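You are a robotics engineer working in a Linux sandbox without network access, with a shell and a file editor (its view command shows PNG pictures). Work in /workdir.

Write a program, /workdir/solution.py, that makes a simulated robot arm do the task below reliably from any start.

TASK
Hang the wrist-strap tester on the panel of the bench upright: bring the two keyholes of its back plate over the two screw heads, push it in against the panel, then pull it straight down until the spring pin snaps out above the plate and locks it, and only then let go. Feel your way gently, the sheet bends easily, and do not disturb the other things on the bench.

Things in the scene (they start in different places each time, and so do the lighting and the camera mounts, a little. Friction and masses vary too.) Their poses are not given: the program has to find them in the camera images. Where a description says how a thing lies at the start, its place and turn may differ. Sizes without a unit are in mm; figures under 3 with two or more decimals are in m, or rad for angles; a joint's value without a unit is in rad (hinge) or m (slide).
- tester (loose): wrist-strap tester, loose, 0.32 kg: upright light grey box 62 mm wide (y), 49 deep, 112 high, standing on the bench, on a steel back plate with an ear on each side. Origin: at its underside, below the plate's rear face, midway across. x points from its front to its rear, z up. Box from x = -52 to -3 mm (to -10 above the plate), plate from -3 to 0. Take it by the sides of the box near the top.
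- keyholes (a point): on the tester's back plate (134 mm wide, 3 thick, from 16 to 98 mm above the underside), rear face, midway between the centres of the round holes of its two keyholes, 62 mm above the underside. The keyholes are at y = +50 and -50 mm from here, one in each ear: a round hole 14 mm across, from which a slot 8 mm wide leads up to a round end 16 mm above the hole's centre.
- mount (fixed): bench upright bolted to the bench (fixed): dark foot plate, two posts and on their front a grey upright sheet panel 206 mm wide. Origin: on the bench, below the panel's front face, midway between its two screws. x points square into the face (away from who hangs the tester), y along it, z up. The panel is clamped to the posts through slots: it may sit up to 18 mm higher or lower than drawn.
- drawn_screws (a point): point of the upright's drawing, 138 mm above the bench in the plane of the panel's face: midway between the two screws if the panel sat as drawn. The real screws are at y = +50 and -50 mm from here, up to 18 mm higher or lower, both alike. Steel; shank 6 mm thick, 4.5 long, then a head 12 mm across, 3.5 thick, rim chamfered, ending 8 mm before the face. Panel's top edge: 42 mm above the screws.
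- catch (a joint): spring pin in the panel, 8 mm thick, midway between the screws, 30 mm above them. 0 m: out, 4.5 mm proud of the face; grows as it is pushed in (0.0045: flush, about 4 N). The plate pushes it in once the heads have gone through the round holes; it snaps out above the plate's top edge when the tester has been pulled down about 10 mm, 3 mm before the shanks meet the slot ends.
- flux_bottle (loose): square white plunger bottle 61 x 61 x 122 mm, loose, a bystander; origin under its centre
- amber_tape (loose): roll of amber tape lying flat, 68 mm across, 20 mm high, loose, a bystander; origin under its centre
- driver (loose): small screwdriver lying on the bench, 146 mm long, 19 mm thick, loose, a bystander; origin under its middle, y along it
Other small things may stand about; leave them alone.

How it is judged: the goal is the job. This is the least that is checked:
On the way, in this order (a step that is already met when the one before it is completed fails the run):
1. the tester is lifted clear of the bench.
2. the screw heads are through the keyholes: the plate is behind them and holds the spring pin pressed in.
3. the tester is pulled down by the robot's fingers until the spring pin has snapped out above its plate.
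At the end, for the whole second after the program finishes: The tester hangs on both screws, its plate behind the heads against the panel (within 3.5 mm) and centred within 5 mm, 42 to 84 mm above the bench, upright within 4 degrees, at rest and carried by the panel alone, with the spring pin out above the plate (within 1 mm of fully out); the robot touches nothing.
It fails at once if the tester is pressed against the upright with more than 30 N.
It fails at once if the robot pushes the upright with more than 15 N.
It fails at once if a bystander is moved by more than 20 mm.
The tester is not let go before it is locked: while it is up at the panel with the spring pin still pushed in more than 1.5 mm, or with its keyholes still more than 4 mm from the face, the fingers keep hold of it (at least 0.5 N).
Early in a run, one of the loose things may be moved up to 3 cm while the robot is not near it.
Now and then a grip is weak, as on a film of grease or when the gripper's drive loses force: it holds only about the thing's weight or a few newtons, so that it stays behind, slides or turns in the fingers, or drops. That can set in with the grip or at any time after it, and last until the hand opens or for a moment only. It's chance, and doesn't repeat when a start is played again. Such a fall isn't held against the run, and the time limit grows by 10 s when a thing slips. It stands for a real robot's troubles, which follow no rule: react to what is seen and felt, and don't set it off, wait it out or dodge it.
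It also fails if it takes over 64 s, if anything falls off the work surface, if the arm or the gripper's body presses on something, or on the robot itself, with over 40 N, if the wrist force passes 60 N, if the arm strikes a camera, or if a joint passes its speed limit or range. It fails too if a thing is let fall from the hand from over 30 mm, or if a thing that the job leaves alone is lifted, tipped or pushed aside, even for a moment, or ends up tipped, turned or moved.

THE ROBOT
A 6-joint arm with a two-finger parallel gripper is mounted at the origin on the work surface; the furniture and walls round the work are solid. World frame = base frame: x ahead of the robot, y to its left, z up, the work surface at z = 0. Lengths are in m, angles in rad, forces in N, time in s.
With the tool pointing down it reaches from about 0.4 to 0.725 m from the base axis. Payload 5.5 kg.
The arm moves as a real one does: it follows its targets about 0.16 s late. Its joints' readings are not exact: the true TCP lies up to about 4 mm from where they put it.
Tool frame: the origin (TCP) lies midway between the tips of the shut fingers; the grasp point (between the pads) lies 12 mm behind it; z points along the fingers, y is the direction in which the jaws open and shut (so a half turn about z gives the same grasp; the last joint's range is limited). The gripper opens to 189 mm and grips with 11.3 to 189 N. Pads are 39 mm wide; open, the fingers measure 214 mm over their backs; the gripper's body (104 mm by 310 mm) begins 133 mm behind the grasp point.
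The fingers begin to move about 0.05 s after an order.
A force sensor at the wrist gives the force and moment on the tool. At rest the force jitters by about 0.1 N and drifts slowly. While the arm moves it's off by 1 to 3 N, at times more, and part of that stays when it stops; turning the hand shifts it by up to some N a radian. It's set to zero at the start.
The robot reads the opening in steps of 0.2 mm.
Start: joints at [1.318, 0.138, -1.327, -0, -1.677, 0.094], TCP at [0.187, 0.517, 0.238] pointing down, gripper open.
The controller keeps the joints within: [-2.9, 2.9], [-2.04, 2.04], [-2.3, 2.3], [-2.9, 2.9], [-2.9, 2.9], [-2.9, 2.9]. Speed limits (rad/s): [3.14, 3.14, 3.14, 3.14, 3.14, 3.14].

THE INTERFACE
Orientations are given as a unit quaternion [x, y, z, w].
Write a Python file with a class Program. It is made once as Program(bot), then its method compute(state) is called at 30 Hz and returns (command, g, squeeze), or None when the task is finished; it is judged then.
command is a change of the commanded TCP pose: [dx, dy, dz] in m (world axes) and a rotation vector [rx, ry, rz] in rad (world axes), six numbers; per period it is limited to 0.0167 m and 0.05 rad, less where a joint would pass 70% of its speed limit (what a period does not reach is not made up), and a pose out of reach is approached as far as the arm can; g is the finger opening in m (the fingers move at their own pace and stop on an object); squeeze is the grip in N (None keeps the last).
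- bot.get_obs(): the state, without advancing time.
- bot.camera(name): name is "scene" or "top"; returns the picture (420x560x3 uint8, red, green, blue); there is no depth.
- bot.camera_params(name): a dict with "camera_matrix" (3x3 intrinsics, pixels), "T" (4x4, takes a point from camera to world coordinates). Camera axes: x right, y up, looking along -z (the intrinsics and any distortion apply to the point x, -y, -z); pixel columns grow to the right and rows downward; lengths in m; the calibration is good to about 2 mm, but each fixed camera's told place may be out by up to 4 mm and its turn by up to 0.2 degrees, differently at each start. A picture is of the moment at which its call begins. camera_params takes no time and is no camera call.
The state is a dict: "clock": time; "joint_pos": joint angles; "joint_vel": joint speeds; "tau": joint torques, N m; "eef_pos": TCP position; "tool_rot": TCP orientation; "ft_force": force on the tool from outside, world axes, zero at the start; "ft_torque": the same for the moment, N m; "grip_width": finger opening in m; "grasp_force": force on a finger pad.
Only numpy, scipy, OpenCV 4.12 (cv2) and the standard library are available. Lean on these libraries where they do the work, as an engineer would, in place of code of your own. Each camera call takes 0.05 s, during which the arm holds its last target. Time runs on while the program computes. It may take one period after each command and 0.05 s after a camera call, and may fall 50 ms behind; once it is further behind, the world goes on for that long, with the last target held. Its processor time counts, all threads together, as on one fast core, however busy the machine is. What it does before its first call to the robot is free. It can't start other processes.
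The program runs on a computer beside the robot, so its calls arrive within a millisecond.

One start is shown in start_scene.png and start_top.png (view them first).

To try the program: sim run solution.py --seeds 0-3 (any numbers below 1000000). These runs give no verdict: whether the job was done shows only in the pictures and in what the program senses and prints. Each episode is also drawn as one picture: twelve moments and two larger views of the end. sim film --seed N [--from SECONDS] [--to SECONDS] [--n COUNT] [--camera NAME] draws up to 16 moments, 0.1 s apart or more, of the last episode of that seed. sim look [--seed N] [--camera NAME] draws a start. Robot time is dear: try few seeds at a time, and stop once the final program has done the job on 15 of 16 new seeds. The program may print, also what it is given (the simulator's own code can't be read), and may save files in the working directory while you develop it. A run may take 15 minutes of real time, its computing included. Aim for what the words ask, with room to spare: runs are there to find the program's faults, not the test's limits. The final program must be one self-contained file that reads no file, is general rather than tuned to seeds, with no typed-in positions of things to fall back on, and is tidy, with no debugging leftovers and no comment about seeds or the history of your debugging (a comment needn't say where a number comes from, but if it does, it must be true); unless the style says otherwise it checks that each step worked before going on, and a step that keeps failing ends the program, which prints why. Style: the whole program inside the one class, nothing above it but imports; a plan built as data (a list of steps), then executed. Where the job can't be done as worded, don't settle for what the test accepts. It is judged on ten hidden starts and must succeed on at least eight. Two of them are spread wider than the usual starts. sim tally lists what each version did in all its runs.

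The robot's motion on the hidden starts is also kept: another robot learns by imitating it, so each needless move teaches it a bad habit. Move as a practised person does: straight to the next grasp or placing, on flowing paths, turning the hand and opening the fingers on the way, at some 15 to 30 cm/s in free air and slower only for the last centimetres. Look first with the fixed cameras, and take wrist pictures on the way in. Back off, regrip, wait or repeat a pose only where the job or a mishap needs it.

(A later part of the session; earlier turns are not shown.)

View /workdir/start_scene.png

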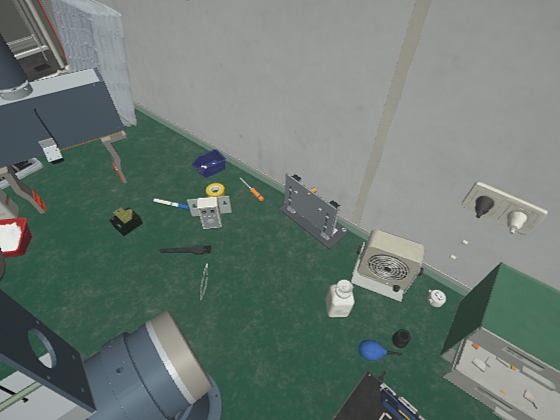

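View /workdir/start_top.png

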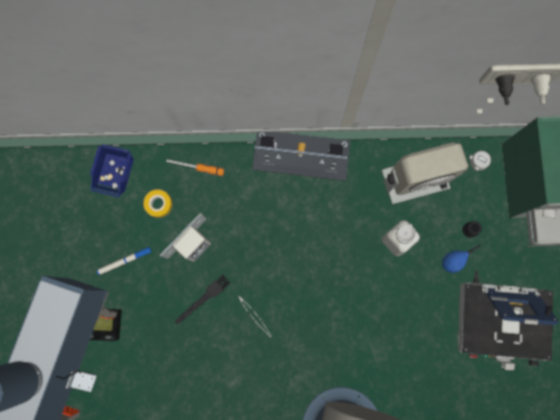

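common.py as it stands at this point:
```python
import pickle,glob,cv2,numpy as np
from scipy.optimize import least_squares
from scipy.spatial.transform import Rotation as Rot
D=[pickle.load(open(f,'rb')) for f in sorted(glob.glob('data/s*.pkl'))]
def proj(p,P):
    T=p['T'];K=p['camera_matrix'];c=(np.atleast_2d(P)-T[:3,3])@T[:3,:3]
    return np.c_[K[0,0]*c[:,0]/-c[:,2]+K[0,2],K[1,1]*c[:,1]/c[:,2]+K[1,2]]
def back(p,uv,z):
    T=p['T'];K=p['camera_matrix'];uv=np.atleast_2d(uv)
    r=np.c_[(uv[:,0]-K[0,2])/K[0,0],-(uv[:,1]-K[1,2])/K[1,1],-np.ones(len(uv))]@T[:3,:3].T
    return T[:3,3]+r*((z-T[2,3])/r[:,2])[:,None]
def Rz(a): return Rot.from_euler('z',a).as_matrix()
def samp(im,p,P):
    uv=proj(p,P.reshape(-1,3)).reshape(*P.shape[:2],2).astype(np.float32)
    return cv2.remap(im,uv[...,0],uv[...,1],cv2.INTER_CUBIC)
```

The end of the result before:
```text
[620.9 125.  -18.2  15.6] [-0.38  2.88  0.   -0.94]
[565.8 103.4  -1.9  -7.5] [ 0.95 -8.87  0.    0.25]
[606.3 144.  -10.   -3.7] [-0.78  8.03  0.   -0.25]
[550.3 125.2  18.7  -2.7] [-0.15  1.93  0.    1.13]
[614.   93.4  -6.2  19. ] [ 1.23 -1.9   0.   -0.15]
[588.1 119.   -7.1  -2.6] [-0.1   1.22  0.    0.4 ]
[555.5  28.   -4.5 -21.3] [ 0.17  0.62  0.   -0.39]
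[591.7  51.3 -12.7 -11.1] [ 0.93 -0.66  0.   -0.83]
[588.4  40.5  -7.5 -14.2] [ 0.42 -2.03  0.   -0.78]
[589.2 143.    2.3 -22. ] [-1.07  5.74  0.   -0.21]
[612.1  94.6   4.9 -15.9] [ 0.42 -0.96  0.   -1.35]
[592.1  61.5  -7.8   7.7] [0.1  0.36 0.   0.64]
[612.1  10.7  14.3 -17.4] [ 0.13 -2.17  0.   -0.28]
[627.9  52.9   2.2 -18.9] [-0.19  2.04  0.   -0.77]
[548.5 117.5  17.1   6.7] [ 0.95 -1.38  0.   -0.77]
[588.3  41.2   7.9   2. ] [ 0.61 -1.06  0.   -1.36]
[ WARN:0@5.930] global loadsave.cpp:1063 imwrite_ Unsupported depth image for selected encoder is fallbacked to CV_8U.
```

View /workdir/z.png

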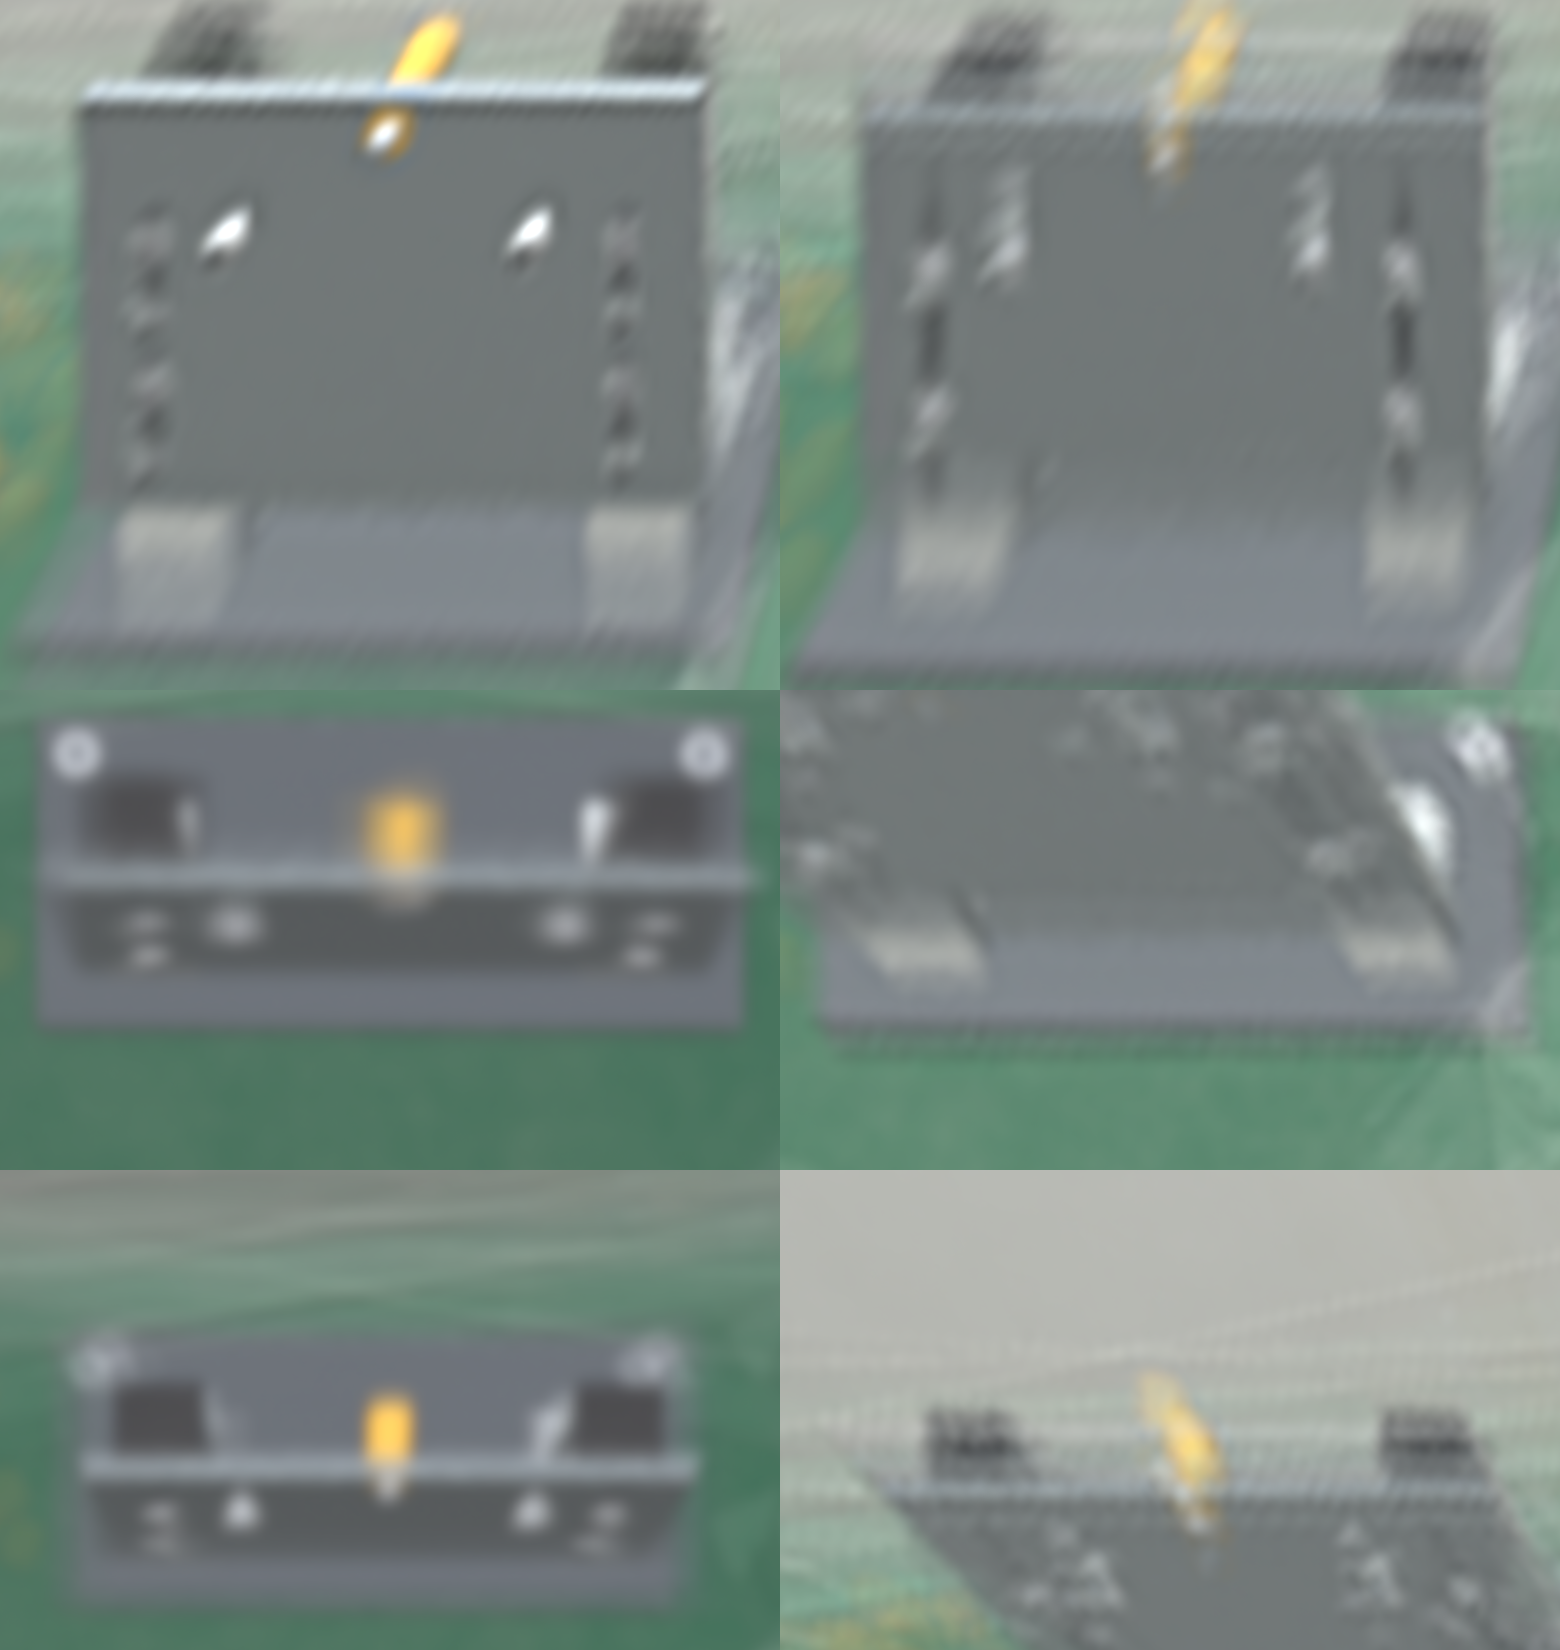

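```bash
cd /workdir; cat > vis.py <<'E'
import cv2, numpy as np
from scipy.spatial.transform import Rotation
class V:
    BLUR={'top':1.0,'scene':0.45}
    @staticmethod
    def project(cam, pts):
        local=(pts-cam['pos'])@cam['rot']
        return local[...,:2]/local[...,2:]*cam['focal']*[-1,1]+cam['centre']
    @staticmethod
    def unproject(cam,px,z):
        ray=cam['rot']@np.r_[(px-cam['centre'])/cam['focal']*[1,-1],-1]
        return cam['pos']+ray*(z-cam['pos'][2])/ray[2]
    @staticmethod
    def box(name,x,y,z,top=None):
        faces=[]
        span=np.array([x,y,z],float)
        for axis,side in ((0,0),(0,1),(1,0),(1,1),(2,1)):
            a,b=[i for i in range(3) if i!=axis]
            c=np.full((4,3),span[axis,side]); c[:,a]=span[a,[0,1,1,0]]; c[:,b]=span[b,[0,0,1,1]]
            faces.append((c,np.eye(3)[axis]*(2*side-1),top if top and axis==2 else f'{name} {axis}{side}'))
        return faces
    @staticmethod
    def stud(name,x,y,z,r):
        a=np.radians(np.arange(-15,360,30)); ring=np.c_[0*a,y+r*np.sin(a),z+r*np.cos(a)]
        n,f=ring+[x[0],0,0],ring+[x[1],0,0]
        faces=[]
        for i in range(12):
            nm=np.array([0,np.sin(i*np.pi/6),np.cos(i*np.pi/6)])
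            faces.append((np.array([n[i],n[i+1],f[i+1],f[i]]),nm,name+(' top' if nm[2]>0.7 else ' flank' if nm[2]>.2 else ' side')))
        return faces+[(n[:-1],np.array([-1.,0,0]),name+' side')]
    def upright(s,dz,g):
        F=s.box('foot',(g['fx0'],g['fx1']),(-g['fy'],g['fy']),(0,g['fz']))
        for k in(-1,1):
            F+=s.box('post%d'%k,(g['t'],g['px']),sorted((k*g['py0'],k*g['py1'])),(g['fz'],g['pz']),'cap')
        F+=s.stud('brass',(g['t'],g['bx']),0,168+dz,g['br'])
        F+=s.box('panel',(0,g['t']),(-103,103),(g['z0']+dz,180+dz))
        F+=s.stud('ring',(-.3,0),0,168+dz,g['rr'])+s.stud('steel',(-4.5,0),0,168+dz,4)
        for y in(-50,50):
            F+=s.stud('steel',(-4.5,0),y,138+dz,3)+s.stud('steel',(-8,-4.5),y,138+dz,6)
        return F
    def tester(s,behind):
        plate=s.box('plate',(-3,0),(-67,67),(16,98))
        box=s.box('box',(-52,-3),(-31,31),(0,98))+s.box('box',(-52,-10),(-31,31),(98,112))
        return box+plate if behind else plate+box
    def pack(s,F):
        names=['']+sorted({f[2] for f in F})
        return dict(pts=np.concatenate([f[0] for f in F]),ends=np.cumsum([0]+[len(f[0]) for f in F]),
                    normals=np.array([f[1] for f in F]),paint=[names.index(f[2]) for f in F],names=names)
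    def render(s,cam,m,rot,pos,roi,S=6):
        x0,y0,w,h=roi
        pts=m['pts']@rot.T+pos
        px=np.rint(((s.project(cam,pts)-[x0,y0]+.5)*S-.5)*16).astype(np.int32)
        seen=np.einsum('ij,ij->i',m['normals']@rot.T,cam['pos']-pts[m['ends'][:-1]])>0
        L=np.zeros((h*S,w*S),np.uint8)
        for i in np.flatnonzero(seen):
            cv2.fillConvexPoly(L,px[m['ends'][i]:m['ends'][i+1]],m['paint'][i],cv2.LINE_8,4)
        return L
    def cover(s,cam,L,n,S=6):
        h,w=L.shape[0]//S,L.shape[1]//S
        idx=((np.arange(h*S)//S*w*n)[:,None]+(np.arange(w*S)//S*n)[None])+L
        C=np.bincount(idx.ravel(),minlength=h*w*n).reshape(h,w,n).astype(np.float32)/S**2
        return cv2.GaussianBlur(C,(0,0),cam['blur'])
def mkcam(d,n):
    p=d[n+'_p'];K=p['camera_matrix']
    return dict(pos=p['T'][:3,3]*1000,rot=p['T'][:3,:3],focal=K[0,0],centre=K[:2,2],blur=V.BLUR[n],img=d[n].astype(np.float32))
E
cat > geo2.py <<'E'
from common import *
from vis import *
import time
v=V()
g=dict(fx0=-12,fx1=91,fy=118,fz=7,t=3,px=33,py0=62,py1=92,pz=160,bx=25,br=7,z0=42,rr=7)
res=pickle.load(open('geo.pkl','rb'))
def rend(cam,q,g,roi):
    m=v.pack(v.upright(q[2],g))
    return v.cover(cam,v.render(cam,m,Rz(q[3]/100),np.r_[q[:2],0],roi),len(m['names']))
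def lin(cam,q,g,keys):
    m=v.pack(v.upright(q[2],g));px=v.project(cam,m['pts']@Rz(q[3]/100).T+np.r_[q[:2],0])
    lo=px.min(0).astype(int)-6;w,h=px.max(0).astype(int)+7-lo;roi=(*lo,w,h)
    I=cam['img'][lo[1]:lo[1]+h,lo[0]:lo[0]+w]
    if cam['blur']<.9: I=cv2.GaussianBlur(I,(0,0),.7); cam=dict(cam,blur=.7)
    C=rend(cam,q,g,roi)
    out=(C[...,0]>.98).astype(np.float32)
    bg=cv2.GaussianBlur(I*out[...,None],(0,0),1.5)/(cv2.GaussianBlur(out,(0,0),1.5)[...,None]+1e-6)
    A=C[...,1:].reshape(w*h,-1);y=(I-C[...,:1]*bg).reshape(-1,3);W=np.ones(w*h)
    for _ in range(3):
        col=np.linalg.solve((A.T*W)@A+1e-3*np.eye(A.shape[1]),(A.T*W)@y+.1);r=y-A@col;W=1/(1+(r**2).mean(1)/8**2)
    f=lambda C:C[...,1:]@col+C[...,:1]*bg
    J=[]
    for i in range(4):
        e=np.eye(4)[i]*.6;J.append(((f(rend(cam,q+e,g,roi))-f(rend(cam,q-e,g,roi)))/1.2).reshape(-1,3))
    for k in keys:
        J.append(((f(rend(cam,q,{**g,k:g[k]+.6},roi))-f(rend(cam,q,{**g,k:g[k]-.6},roi)))/1.2).reshape(-1,3))
    J=np.array(J);Jw=(J*W[:,None]).reshape(len(J),-1)
    return Jw@J.reshape(len(J),-1).T,Jw@r.ravel(),np.vstack([I,f(C),128+2*(I-f(C))])
Q=[[r[0].copy(),r[1].copy()] for r in res]
for it in range(12):
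    keys=list(g) if it>2 else []
    Hg=np.eye(len(keys));bgv=np.zeros(len(keys));st=[];ims=[]
    for d,qq in zip(D,Q):
        for n,q in zip(('scene','top'),qq):
            H,b,im=lin(mkcam(d,n),q,g,keys); ims.append(im)
            if n=='top': H[2,2]+=1e5;b[2]+=1e5*(qq[0][2]-q[2])
            Hi=np.linalg.inv(H[:4,:4]);Hg+=H[4:,4:]-H[4:,:4]@Hi@H[:4,4:];bgv+=b[4:]-H[4:,:4]@Hi@b[:4];st.append((q,Hi,H,b))
    dg=1.4*np.linalg.solve(Hg,bgv) if keys else np.zeros(0)
    for k,x in zip(keys,dg): g[k]+=x
    for q,Hi,H,b in st: q+=1.3*Hi@(b[:4]-H[:4,4:]@dg/1.4)
    print({k:round(float(x),1) for k,x in g.items()})
for a,b in Q: print(a.round(1),(a-b).round(2))
pickle.dump((g,Q),open('geo2.pkl','wb'))
cv2.imwrite('z.png',np.hstack([cv2.resize(np.clip(i,0,255).astype(np.uint8),(450,1200),interpolation=cv2.INTER_CUBIC) for i in ims[:2]+ims[6:8]])[...,::-1])
E
time python3 geo2.py
```

View /workdir/z.png

```text
{'fx0': -12.0, 'fx1': 91.0, 'fy': 118.0, 'fz': 7.0, 't': 3.0, 'px': 33.0, 'py0': 62.0, 'py1': 92.0, 'pz': 160.0, 'bx': 25.0, 'br': 7.0, 'z0': 42.0, 'rr': 7.0}
{'fx0': -12.0, 'fx1': 91.0, 'fy': 118.0, 'fz': 7.0, 't': 3.0, 'px': 33.0, 'py0': 62.0, 'py1': 92.0, 'pz': 160.0, 'bx': 25.0, 'br': 7.0, 'z0': 42.0, 'rr': 7.0}
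{'fx0': -12.0, 'fx1': 91.0, 'fy': 118.0, 'fz': 7.0, 't': 3.0, 'px': 33.0, 'py0': 62.0, 'py1': 92.0, 'pz': 160.0, 'bx': 25.0, 'br': 7.0, 'z0': 42.0, 'rr': 7.0}
{'fx0': -12.3, 'fx1': 91.1, 'fy': 117.5, 'fz': 7.0, 't': 3.1, 'px': 33.6, 'py0': 62.3, 'py1': 92.5, 'pz': 159.8, 'bx': 24.6, 'br': 7.2, 'z0': 42.4, 'rr': 7.1}
{'fx0': -12.5, 'fx1': 91.2, 'fy': 117.5, 'fz': 7.2, 't': 3.2, 'px': 33.9, 'py0': 62.5, 'py1': 92.7, 'pz': 159.6, 'bx': 24.6, 'br': 7.2, 'z0': 42.5, 'rr': 7.1}
{'fx0': -12.6, 'fx1': 91.2, 'fy': 117.5, 'fz': 7.3, 't': 3.3, 'px': 34.0, 'py0': 62.6, 'py1': 92.8, 'pz': 159.5, 'bx': 24.6, 'br': 7.3, 'z0': 42.7, 'rr': 7.2}
{'fx0': -12.7, 'fx1': 91.2, 'fy': 117.4, 'fz': 7.4, 't': 3.4, 'px': 34.1, 'py0': 62.7, 'py1': 92.8, 'pz': 159.3, 'bx': 24.6, 'br': 7.3, 'z0': 42.8, 'rr': 7.2}
{'fx0': -12.8, 'fx1': 91.1, 'fy': 117.4, 'fz': 7.4, 't': 3.5, 'px': 34.1, 'py0': 62.7, 'py1': 92.8, 'pz': 159.3, 'bx': 24.7, 'br': 7.4, 'z0': 42.9, 'rr': 7.2}
{'fx0': -12.8, 'fx1': 91.2, 'fy': 117.5, 'fz': 7.4, 't': 3.6, 'px': 34.1, 'py0': 62.7, 'py1': 92.8, 'pz': 159.3, 'bx': 24.7, 'br': 7.4, 'z0': 42.9, 'rr': 7.2}
{'fx0': -12.8, 'fx1': 91.2, 'fy': 117.4, 'fz': 7.4, 't': 3.6, 'px': 34.1, 'py0': 62.8, 'py1': 92.8, 'pz': 159.3, 'bx': 24.7, 'br': 7.5, 'z0': 43.0, 'rr': 7.3}
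{'fx0': -12.8, 'fx1': 91.2, 'fy': 117.4, 'fz': 7.4, 't': 3.7, 'px': 34.2, 'py0': 62.8, 'py1': 92.8, 'pz': 159.2, 'bx': 24.7, 'br': 7.5, 'z0': 43.1, 'rr': 7.3}
{'fx0': -12.8, 'fx1': 91.3, 'fy': 117.5, 'fz': 7.4, 't': 3.8, 'px': 34.2, 'py0': 62.8, 'py1': 92.8, 'pz': 159.2, 'bx': 24.8, 'br': 7.5, 'z0': 43.1, 'rr': 7.3}
[616.5 124.5 -14.   15.3] [-3.16 -0.02 -0.04 -0.25]
[570.9 105.9  -8.9  -7.4] [ 4.61 -4.32 -0.05  0.11]
[597.9 138.9  -1.2  -3.1] [-5.92  2.33  0.05  0.19]
[551.1 127.2  15.5  -2.8] [ 0.61  3.29 -0.12  0.1 ]
[614.2  91.4  -6.   19.1] [ 0.98 -3.27  0.02  0.47]
[588.1 119.6  -8.8  -2.4] [-0.04  1.32 -0.05  0.23]
[562.2  31.8 -15.2 -21.2] [ 5.17  5.18 -0.02  0.09]
[591.6  51.3 -13.2 -11. ] [ 0.89 -0.12 -0.09 -0.55]
[592.3  40.9 -13.8 -14. ] [ 3.35 -0.43 -0.05 -0.07]
[582.3 140.1   9.  -21.7] [-5.36  1.77  0.12  0.21]
[616.4  97.   -2.3 -15.5] [ 3.33  1.6  -0.1   0.2 ]
[593.6  61.2 -11.4   7.4] [ 1.34 -0.13 -0.09  0.24]
[611.3   9.5  13.3 -17.3] [-0.26 -3.11 -0.15  0.24]
[620.7  50.    8.8 -18.6] [-5.63 -1.65 -0.04 -0.36]
[553.  118.6  10.1   6.4] [ 3.73  0.36 -0.06 -0.28]
[582.2  38.6  13.    2. ] [-3.93 -3.8   0.26 -0.46]

real	0m35.651s
user	1m9.729s
sys	0m0.440s
```

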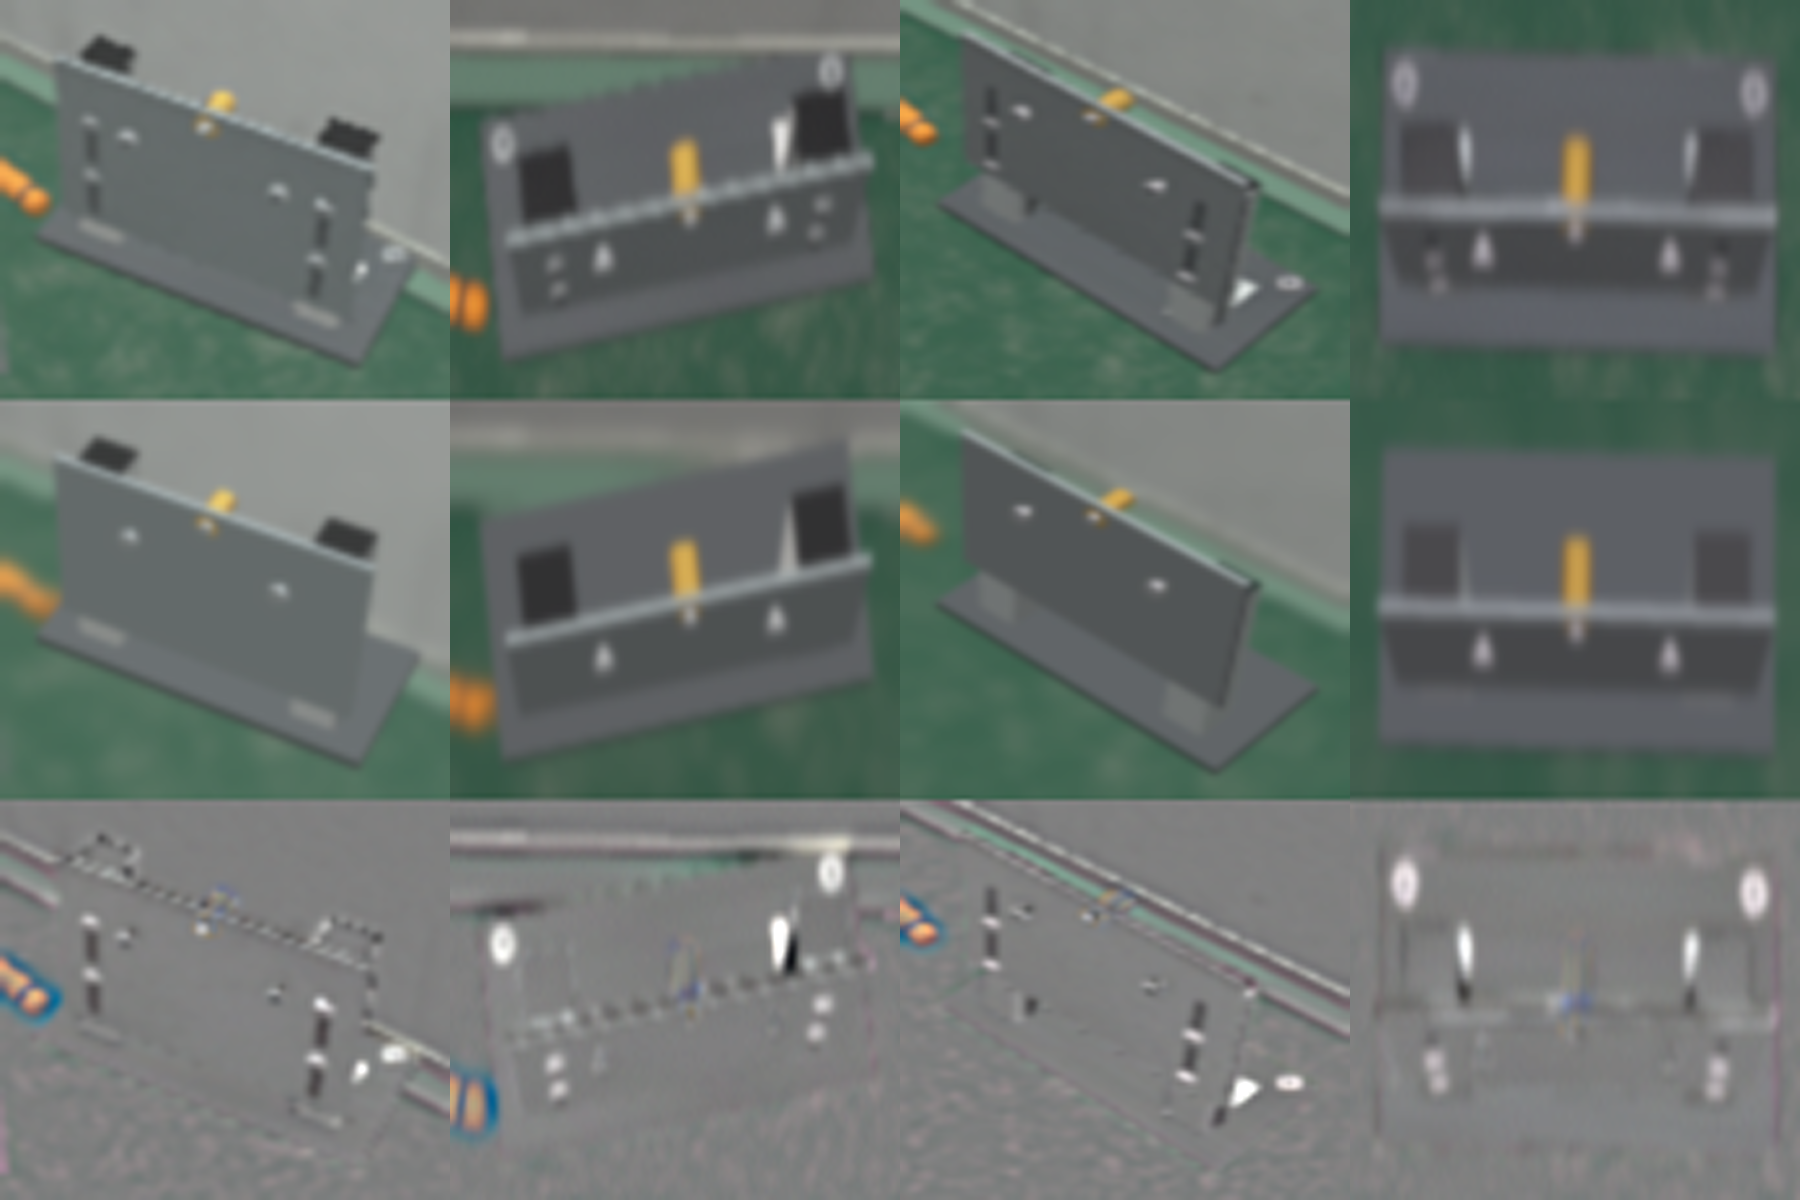

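```bash
cd /workdir; cat > part_vis.py <<'E'
    # ------------------------------------------------------------------ models

    @staticmethod
    def box(name, x, y, z, lid=None):
        """Faces (corners, normal, paint) of a box, without its underside."""
        span, faces = np.array([x, y, z], float), []
        for axis, side in ((0, 0), (0, 1), (1, 0), (1, 1), (2, 1)):
            a, b = (i for i in range(3) if i != axis)
            corners = np.full((4, 3), span[axis, side])
            corners[:, a], corners[:, b] = span[a, [0, 1, 1, 0]], span[b, [0, 0, 1, 1]]
            paint = lid if lid and axis == 2 else f"{name} {axis}{side}"
            faces.append((corners, np.eye(3)[axis] * (2 * side - 1), paint))
        return faces

    @staticmethod
    def stud(name, x, y, z, radius):
        """Faces of a cylinder along x, painted by how far they face the light above."""
        angle = np.radians(np.arange(-15, 360, 30))
        rim = np.c_[0 * angle, y + radius * np.sin(angle), z + radius * np.cos(angle)]
        near, far, faces = rim + [x[0], 0, 0], rim + [x[1], 0, 0], []
        for i in range(12):
            normal = np.array([0, np.sin(i * np.pi / 6), np.cos(i * np.pi / 6)])
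            shade = "top" if normal[2] > 0.7 else "flank" if normal[2] > 0.2 else "side"
            faces.append((np.array([near[i], near[i + 1], far[i + 1], far[i]]), normal, f"{name} {shade}"))
        return faces + [(near[:-1], np.array([-1.0, 0, 0]), f"{name} side")]

    @staticmethod
    def model(fixed, sliding=()):
        """Pack faces, listed far to near, for drawing. The sliding ones move with the panel."""
        faces = [*fixed, *sliding]
        paints = ["background"] + sorted({f[2] for f in faces})
        ends = np.cumsum([0] + [len(f[0]) for f in faces])
        return dict(points=np.concatenate([f[0] for f in faces]), ends=ends, paints=len(paints),
                    normals=np.array([f[1] for f in faces]), paint=[paints.index(f[2]) for f in faces],
                    slides=np.outer(np.arange(ends[-1]) >= ends[len(fixed)], [0, 0, 1]))

    def upright_model(self):
        """The upright, with its origin on the bench. Foot, posts and pin housing are measured from pictures."""
        frame = self.box("foot", (-12.5, 91), (-117.5, 117.5), (0, 7.5))
        frame += self.box("left post", (3, 34), (62.5, 92.5), (7.5, 159.5), lid="cap")
        frame += self.box("right post", (3, 34), (-92.5, -62.5), (7.5, 159.5), lid="cap")
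        z = self.SCREW_Z
        panel = self.stud("brass", (3, 24.5), 0, z + 30, 7.2)
        panel += self.box("panel", (0, 3), (-103, 103), (z - 95, z + 42))
        panel += self.stud("ring", (-0.3, 0), 0, z + 30, 7.2) + self.stud("steel", (-4.5, 0), 0, z + 30, 4)
        for y in (-50, 50):
            panel += self.stud("steel", (-4.5, 0), y, z, 3) + self.stud("steel", (-8, -4.5), y, z, 6)
        return self.model(frame, panel)

    def tester_model(self, from_behind):
        """The tester, with its origin at the keyholes."""
        z = -self.HOLE_Z
        plate = self.box("plate", (-3, 0), (-67, 67), (z + 16, z + 98))
        case = self.box("case", (-52, -3), (-31, 31), (z, z + 98))
        case += self.box("case", (-52, -10), (-31, 31), (z + 98, z + 112))
        return self.model(case + plate if from_behind else plate + case)

    # ------------------------------------------------------------------ vision

    def look(self, name):
        """A picture with its camera and the tool pose at that moment."""
        params = self.bot.camera_params(name)
        matrix, place = np.array(params["camera_matrix"]), np.array(params["T"])
        image = self.bot.camera(name).astype(np.float32)
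        if name == "scene":
            image = cv2.GaussianBlur(image, (0, 0), self.BLUR[name])
        return dict(image=image, blur=self.BLUR[name], focal=matrix[0, 0], centre=matrix[:2, 2],
                    pos=place[:3, 3] * 1000, rot=place[:3, :3], tool=self.tool.copy())

    @staticmethod
    def project(view, points):
        local = (points - view["pos"]) @ view["rot"]
        return local[..., :2] / local[..., 2:] * view["focal"] * [-1, 1] + view["centre"]

    @staticmethod
    def unproject(view, pixel, height):
        ray = view["rot"] @ np.r_[(pixel - view["centre"]) / view["focal"] * [1, -1], -1]
        return view["pos"] + ray * (height - view["pos"][2]) / ray[2]

    @staticmethod
    def turn(pose):
        """Rotation of a pose: x, y, z, then roll, pitch and yaw in degrees."""
        return Rotation.from_euler("xyz", pose[..., 3:6], degrees=True).as_matrix()

    def probe(self, view, layer, poses, points):
        """Values of an image layer at model points, one row for each pose."""
        world = np.asarray(points, float) @ self.turn(poses).transpose(0, 2, 1) + poses[:, None, :3]
        return cv2.remap(layer, self.project(view, world).astype(np.float32), None, cv2.INTER_LINEAR)

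    @staticmethod
    def grid(*axes):
        return np.stack(np.meshgrid(*axes, indexing="ij"), -1).reshape(-1, len(axes)).astype(float)

    @staticmethod
    def blobs(mask, least, most):
        _, _, stats, centres = cv2.connectedComponentsWithStats(mask.astype(np.uint8))
        return centres[(stats[:, cv2.CC_STAT_AREA] >= least) & (stats[:, cv2.CC_STAT_AREA] <= most)]

    @staticmethod
    def ridges(view):
        grey = cv2.cvtColor(view["image"], cv2.COLOR_RGB2GRAY)
        return cv2.morphologyEx(grey, cv2.MORPH_TOPHAT, np.ones((5, 5), np.uint8))

    def spot_tester(self, view, near=None):
        """Rough pose of the standing tester: a bright lid with a thin ear on each side. None if unseen."""
        red, green, blue = cv2.split(view["image"])
        white = cv2.min(cv2.min(red, green), blue)
        level = np.percentile(white[::3, ::3], 99.5)
        mask = cv2.morphologyEx((white > 0.8 * level).astype(np.uint8), cv2.MORPH_OPEN, np.ones((5, 5), np.uint8))
        lids = [self.unproject(view, c, 112) for c in self.blobs(mask, 100, 900)]
        lids = [c for c in lids if 250 < np.hypot(*c[:2]) < 800 and (near is None or np.hypot(*(c - near[:3])[:2]) < 130)]
        if not lids:
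            return None
        trials = self.grid([26, 28.5, 31, 33.5], [-2, 2], [self.HOLE_Z - 112], [0], [0], np.arange(-180, 180, 3))
        trials[:, :3] = np.einsum("nij,nj->ni", self.turn(trials), trials[:, :3])
        poses = np.concatenate([trials + np.r_[c, 0, 0, 0] for c in lids])
        ridges = self.ridges(view)
        ears = [self.probe(view, ridges, poses, self.grid([-1.5], side * np.arange(42, 66, 5), [36])).mean(1)
                for side in (-1, 1)]
        inside = self.probe(view, white, poses, self.grid([-47, -15], [-26, 0, 26], [50])).min(1)
        outside = self.probe(view, white, poses, [[-58, -20, 50], [-58, 20, 50], [-40, -37, 50], [-40, 37, 50]]).max(1)
        score = np.minimum(*ears) * np.clip(inside - outside, 0, None) / level ** 2
        self.dbg = score.reshape(len(lids), -1).max(1)
        return poses[score.argmax()] if score.max() > 0.015 else None

    def spot_upright(self, top, scene):
        """Rough pose and panel shift of the upright: a brass housing behind a long bright edge. None if unseen."""
        red, green, blue = cv2.split(top["image"])
        brass = (red > green) & (green > 1.45 * blue) & (green > 0.68 * red) & (red > 90)
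        z = self.SCREW_Z
        housings = [self.unproject(top, c, z + 35) * [1, 1, 0] for c in self.blobs(brass, 20, 130)]
        if not housings:
            return None
        edge, heads = self.grid([1.5], np.linspace(-98, 98, 20), [z + 42]), self.grid([-5], [-50, 50], [z + 4])

        def match(view, poses):
            ridges = self.ridges(view)
            line = np.percentile(self.probe(view, ridges, poses, edge), 25, axis=1)
            return line * self.probe(view, ridges, poses, heads).min(1)

        trials = self.grid(np.arange(-19, -8, 1.5), [-2, 0, 2], [0], [0], [0], np.arange(-60, 61, 1.0))
        trials[:, :3] = np.einsum("nij,nj->ni", self.turn(trials), trials[:, :3])
        poses = np.concatenate([trials + np.r_[c, 0, 0, 0] for c in housings])
        score = match(top, poses)
        if score.max() < 100:
            return None
        poses = poses[score.argmax()] + self.grid([0], np.arange(-12, 13, 1.5), np.arange(-32, 33, 1.5), [0], [0], [-1, 0, 1])
        self.dbg = score.reshape(len(housings), -1).max(1), match(scene, poses).max()
        pose = poses[match(scene, poses).argmax()]
        return np.r_[pose[:2], 0, pose[3:], pose[2]]

    def draw(self, view, model, pose, window, palette):
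        """The model in a window of the picture, oversampled, each face in its paint's colour."""
        corner, size = window
        rot = self.turn(pose)
        points = (model["points"] + model["slides"] * pose[6]) @ rot.T + pose[:3]
        pixels = np.rint(((self.project(view, points) - corner + 0.5) * self.FINE - 0.5) * 16).astype(np.int32)
        ends = model["ends"]
        facing = np.einsum("ij,ij->i", model["normals"] @ rot.T, view["pos"] - points[ends[:-1]]) > 0
        canvas = np.zeros((size[1] * self.FINE, size[0] * self.FINE, len(palette[0])), np.uint8)
        for i in np.flatnonzero(facing):
            cv2.fillConvexPoly(canvas, pixels[ends[i]:ends[i + 1]], palette[model["paint"][i]], shift=4)
        return canvas

    def fit(self, view, model, start, prior, sigma, rounds=6, backdrop=None):
        """Refine a pose by drawing the model and comparing it with the picture, a little in each period.

        The paints' colours are fitted too. sigma says how far each of the seven figures (pose and panel
        shift) may lie from prior; 0 holds it. Returns the pose and the share of contrast left unexplained.
        """
        pose, sigma = np.array(start, float), np.asarray(sigma, float)
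        free = np.flatnonzero(sigma)
        outline = self.project(view, (model["points"] + model["slides"] * pose[6]) @ self.turn(pose).T + pose[:3])
        low = np.maximum(outline.min(0).astype(int) - 6, 0)
        high = np.minimum(outline.max(0).astype(int) + 8, view["image"].shape[1::-1])
        (width, height), paints = high - low, model["paints"]
        window, crop = (low, high - low), np.s_[low[1]:high[1], low[0]:high[0]]
        image = view["image"][crop]
        cell = np.add.outer(np.arange(height * self.FINE) // self.FINE * width, np.arange(width * self.FINE) // self.FINE)
        blur = lambda layers, radius=view["blur"]: cv2.GaussianBlur(layers.astype(np.float32), (0, 0), radius)

        def picture(at):
            layers = self.draw(view, model, at, window, palette)
            layers = blur(cv2.resize(layers, (width, height), interpolation=cv2.INTER_AREA))
            return (layers[..., :3] + (1 - layers[..., 3:] / 255) * behind).reshape(-1, 3)

        for count in range(rounds):
            labels = self.draw(view, model, pose, window, [[i] for i in range(paints)])[..., 0]
            cover = np.bincount((cell * paints + labels).ravel(), minlength=width * height * paints)
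            cover = blur(cover.reshape(height, width, paints) / self.FINE ** 2)
            clear = cover[..., :1] > 0.98
            if backdrop is None:
                behind = blur(image * clear, 1.5) / (blur(clear, 1.5)[..., None] + 1e-6)
            else:
                behind = backdrop["image"][crop]
            shares = cover[..., 1:].reshape(width * height, -1)
            wanted, weight = (image - cover[..., :1] * behind).reshape(-1, 3), np.ones(width * height, np.float32)
            for _ in range(3):
                weighted = shares.T * weight
                colours = np.linalg.solve(weighted @ shares + 0.01 * np.eye(paints - 1), weighted @ wanted + 1.28)
                error = wanted - shares @ colours.clip(0, 255)
                weight = 1 / (1 + (error ** 2).mean(1) / max(10, 40 / 2 ** count) ** 2)
            palette = [[0] * 4] + [[*c, 255] for c in colours.clip(0, 255).tolist()]
            yield
            if count % 2 == 0:
                slopes = []
                for step in np.eye(7)[free] * 0.7:
                    slopes.append((picture(pose + step) - picture(pose - step)) / 1.4)
                    yield
                slopes = np.array(slopes)
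            weighted = (slopes * weight[:, None]).reshape(len(free), -1) / self.PIXEL_NOISE ** 2
            normal = weighted @ slopes.reshape(len(free), -1).T + np.diag(sigma[free] ** -2)
            pose[free] += np.linalg.solve(normal, 1.3 * weighted @ error.ravel() + (prior - pose)[free] / sigma[free] ** 2)
        edges = (slopes ** 2).sum((0, 2))
        self.dbg = np.vstack([image, image - error.reshape(image.shape), 128 + 2 * error.reshape(image.shape)])
        return pose, 1 - np.average(weight, weights=edges)
E
cat > t1.py <<'E'
from common import *
import time
src='''import cv2,numpy as np
from scipy.spatial.transform import Rotation
class P:
    SCREW_Z=138;HOLE_Z=62;BLUR={'top':1.0,'scene':0.7};FINE=6;PIXEL_NOISE=25
'''+open('part_vis.py').read()
exec(src)
class Bot:
    def __init__(s,d): s.d=d
    def camera(s,n): return s.d[n]
    def camera_params(s,n): return s.d[n+'_p']
def run(g):
    try:
        while 1: next(g)
    except StopIteration as e: return e.value
np.set_printoptions(precision=2,suppress=True,linewidth=200)
cv2.setNumThreads(1)
p=P();p.tool=np.zeros(6);U=p.upright_model();TM=[p.tester_model(b) for b in(0,1)]
ims=[]
for i,d in enumerate(D):
    p.bot=Bot(d);top=p.look('top');sc=p.look('scene');o=[]
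    for v in(top,sc):
        t=time.process_time();a=p.spot_tester(v);t1=time.process_time();sco=np.sort(p.dbg)[::-1][:2]*100
        if a is None: print(i,'none',sco);continue
        a=np.r_[a,0]
        b,e=run(p.fit(v,TM[int((v['pos']-a[:3])@p.turn(a)[:,0]>-3)],a,a,[20,20,0,0,0,20,0]));t2=time.process_time();o.append(b);ims.append(p.dbg)
        print(i,'T',b[[0,1,5]],(b-a)[[0,1,5]],round(e,2),sco,'%.3f %.3f'%(t1-t,t2-t1))
    t=time.process_time();a=p.spot_upright(top,sc);t1=time.process_time();s=p.dbg
    b,e=run(p.fit(sc,U,a,a,[20,20,0,0,0,20,20],rounds=10));t2=time.process_time()
    print(i,'U',b[[0,1,5,6]],(b-a)[[0,1,5,6]],round(e,2),s,'%.3f %.3f'%(t1-t,t2-t1), (o[1]-o[0])[[0,1,5]] if len(o)==2 else '')
cv2.imwrite('z.png',np.hstack([cv2.resize(np.clip(i,0,255).astype(np.uint8),(300,900),interpolation=cv2.INTER_CUBIC) for i in ims[:6]])[...,::-1])
E
OMP_NUM_THREADS=1 OPENBLAS_NUM_THREADS=1 python3 t1.py
```

View /workdir/z.png

```text
0 T [484.17 241.6   -0.77] [ 1.5   1.74 -0.77] 0.29 [9.43 0.09] 0.033 0.015
0 T [480.22 241.82  -0.92] [-0.01 -0.79 -0.92] 0.29 [7.66 0.03] 0.035 0.015
0 U [616.41 124.36   8.8  -13.52] [ 0.14 -0.49 -0.2  -1.02] 0.25 (array([2166.28,    2.08,    0.3 ], dtype=float32), np.float32(473.75555)) 0.061 0.111 [-3.95  0.22 -0.15]
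1 T [463.43 -51.43  31.69] [ 0.06  1.17 -1.31] 0.29 [10.22  0.16] 0.051 0.024
1 T [467.   -56.77  31.87] [ 0.9  -1.73 -1.13] 0.36 [7.87 0.  ] 0.045 0.025
1 U [570.83 105.7   -4.18  -8.28] [ 4.8   5.81 -0.18 -7.78] 0.24 (array([   2.61,    1.37, 1343.98,    0.3 ], dtype=float32), np.float32(1650.5126)) 0.082 0.130 [ 3.57 -5.34  0.18]
2 T [474.87 244.6  -13.19] [ 0.13  1.58 -1.19] 0.28 [7.43 0.04] 0.035 0.016
2 T [468.53 246.12 -13.43] [-1.22 -1.61 -1.43] 0.43 [8.29 0.32] 0.042 0.019
2 U [597.76 138.69  -1.7   -0.66] [-6.15 -3.88  0.3   7.34] 0.25 (array([3289.79], dtype=float32), np.float32(1453.7202)) 0.046 0.112 [-6.34  1.52 -0.24]
3 T [422.69 -95.85   7.73] [-0.58 -3.05 -1.27] 0.25 [10.44  0.13] 0.058 0.019
3 T [422.37 -92.24   7.97] [ 0.35 -1.56 -1.03] 0.47 [10.26  0.  ] 0.034 0.023
3 U [550.86 126.96  -1.6   16.17] [-2.84 -1.35 -0.6   3.17] 0.13 (array([1921.61,    2.24,    0.25], dtype=float32), np.float32(1859.3448)) 0.078 0.113 [-0.31  3.61  0.25]
4 T [435.12 -53.47  62.36] [ 2.28 -0.89 -0.64] 0.24 [9.76 0.13] 0.034 0.018
4 T [435.58 -58.29  62.34] [ 2.15 -1.3  -0.66] 0.32 [9.62 0.01] 0.052 0.017
4 U [614.08  91.41  10.92  -5.47] [ 2.4   0.95 -0.08 -1.97] 0.31 (array([2405.92,    0.68], dtype=float32), np.float32(1051.0786)) 0.055 0.110 [ 0.47 -4.83 -0.01]
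5 T [ 440.13 -129.98    6.41] [-0.95  1.87  0.41] 0.28 [8.95 0.09] 0.029 0.018
5 T [ 440.77 -130.52    6.73] [-0.01 -0.66  0.73] 0.48 [9.5 0. ] 0.034 0.023
5 U [587.85 119.25  -1.36  -8.1 ] [ 0.97  1.19 -0.36 -3.1 ] 0.2 (array([1594.15], dtype=float32), np.float32(2009.1875)) 0.045 0.093 [ 0.63 -0.54  0.32]
6 T [458.3  177.06   7.41] [-0.88  2.35  1.41] 0.22 [7.98 0.1 ] 0.043 0.015
6 T [461.79 182.19   7.42] [-0.54  3.15  1.42] 0.29 [8.29 0.13] 0.034 0.014
6 U [562.07  31.66 -12.12 -14.46] [  7.82   4.29  -0.12 -10.96] 0.27 (array([2122.95,    0.36], dtype=float32), np.float32(3314.3987)) 0.043 0.103 [3.49 5.13 0.01]
7 T [427.93 -12.73  15.27] [-0.67 -2.24  0.27] 0.29 [10.81  0.23] 0.039 0.016
7 T [427.96 -12.67  15.1 ] [ 0.69 -1.43  0.1 ] 0.34 [9.53 0.  ] 0.034 0.016
7 U [591.47  51.12  -6.26 -12.58] [ 2.41  1.46 -0.26 -3.08] 0.24 (array([2358.44,    2.21,    0.32], dtype=float32), np.float32(1264.703)) 0.054 0.095 [ 0.04  0.06 -0.17]
8 T [466.98 315.36  27.3 ] [-1.32  1.9   0.3 ] 0.3 [10.32  0.16] 0.028 0.018
8 T [469.36 313.86  27.47] [ 1.36 -1.5   0.47] 0.43 [8.62 0.  ] 0.033 0.013
8 U [592.19  40.62  -8.05 -13.2 ] [ 6.07  4.16  0.95 -8.2 ] 0.24 (array([2629.56], dtype=float32), np.float32(2519.085)) 0.033 0.094 [ 2.38 -1.5   0.17]
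9 T [ 474.74 -100.2    22.63] [ 0.41 -2.87 -1.37] 0.24 [10.07  0.11] 0.047 0.018
9 T [468.61 -98.66  22.81] [ 1.2  -1.92 -1.19] 0.36 [8.14 0.01] 0.044 0.017
9 U [582.19 139.72 -12.36   9.33] [-7.29 -2.96 -0.36  8.33] 0.31 (array([   2.09, 2411.65,    0.63], dtype=float32), np.float32(909.6379)) 0.056 0.096 [-6.13  1.54  0.18]
10 T [501.53  -8.15  43.22] [ 0.15 -2.41  1.22] 0.3 [9.5 0.1] 0.044 0.021
10 T [503.64  -7.65  42.6 ] [1.62 0.29 0.6 ] 0.33 [2.8 0. ] 0.037 0.015
10 U [616.56  96.84  -8.84  -2.17] [ 3.31  6.24  1.16 -3.17] 0.33 (array([1230.58,    1.24,    0.  ], dtype=float32), np.float32(43.617092)) 0.059 0.097 [ 2.11  0.5  -0.62]
11 T [447.51 221.57 -10.16] [ 1.52  1.26 -1.16] 0.23 [12.71  0.1 ] 0.040 0.016
11 T [448.32 221.81 -10.24] [ 1.63 -0.88 -1.24] 0.33 [9.17 0.11] 0.041 0.015
11 U [593.37  60.88   4.36 -10.51] [ 2.57  1.83  0.36 -5.51] 0.24 (array([   1.62, 1842.71,    0.37], dtype=float32), np.float32(104.055305)) 0.059 0.093 [ 0.81  0.24 -0.08]
12 T [475.42 -75.36   3.68] [1.56 2.23 0.68] 0.28 [10.62  0.19] 0.039 0.015
12 T [474.37 -80.09   4.02] [-0.22 -0.67  1.02] 0.35 [13.18  0.  ] 0.039 0.018
12 U [611.22   9.45  -9.89  13.8 ] [-3.84 -0.35  0.11  3.8 ] 0.21 (array([3074.6], dtype=float32), np.float32(2682.7278)) 0.035 0.106 [-1.05 -4.73  0.35]
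13 T [446.93 -54.87   8.45] [-0.14 -2.6  -0.55] 0.23 [13.01  0.15] 0.042 0.017
13 T [439.51 -56.58   8.5 ] [-0.52  2.17 -0.5 ] 0.41 [8.33 0.  ] 0.040 0.018
13 U [620.63  49.77 -10.62   9.27] [-7.96 -4.42  0.38  8.27] 0.24 (array([2046.64,    1.23,    0.31], dtype=float32), np.float32(550.0529)) 0.060 0.103 [-7.42 -1.71  0.04]
14 T [511.12 -21.56  53.96] [-0.74  1.2  -0.04] 0.28 [11.18  0.25] 0.042 0.019
14 T [512.59 -22.94  53.55] [-0.8   1.32 -0.45] 0.33 [5.39 0.01] 0.061 0.019
14 U [553.41 118.81   3.72   9.83] [ 2.1   2.29 -0.28 -3.17] 0.33 (array([1787.53,    0.39], dtype=float32), np.float32(755.66254)) 0.046 0.096 [ 1.47 -1.38 -0.41]
15 T [396.15 387.89 -10.15] [-1.47 -1.76 -1.15] 0.25 [6.91 0.14] 0.042 0.016
15 T [392.83 381.96 -10.35] [ 1.31 -1.25 -1.35] 0.31 [5.65 0.  ] 0.025 0.017
15 U [582.7   38.72   1.07  12.39] [-6.49 -1.37  0.07  3.89] 0.23 (array([1961.7 ,    1.31], dtype=float32), np.float32(129.5113)) 0.048 0.099 [-3.33 -5.92 -0.2 ]
```

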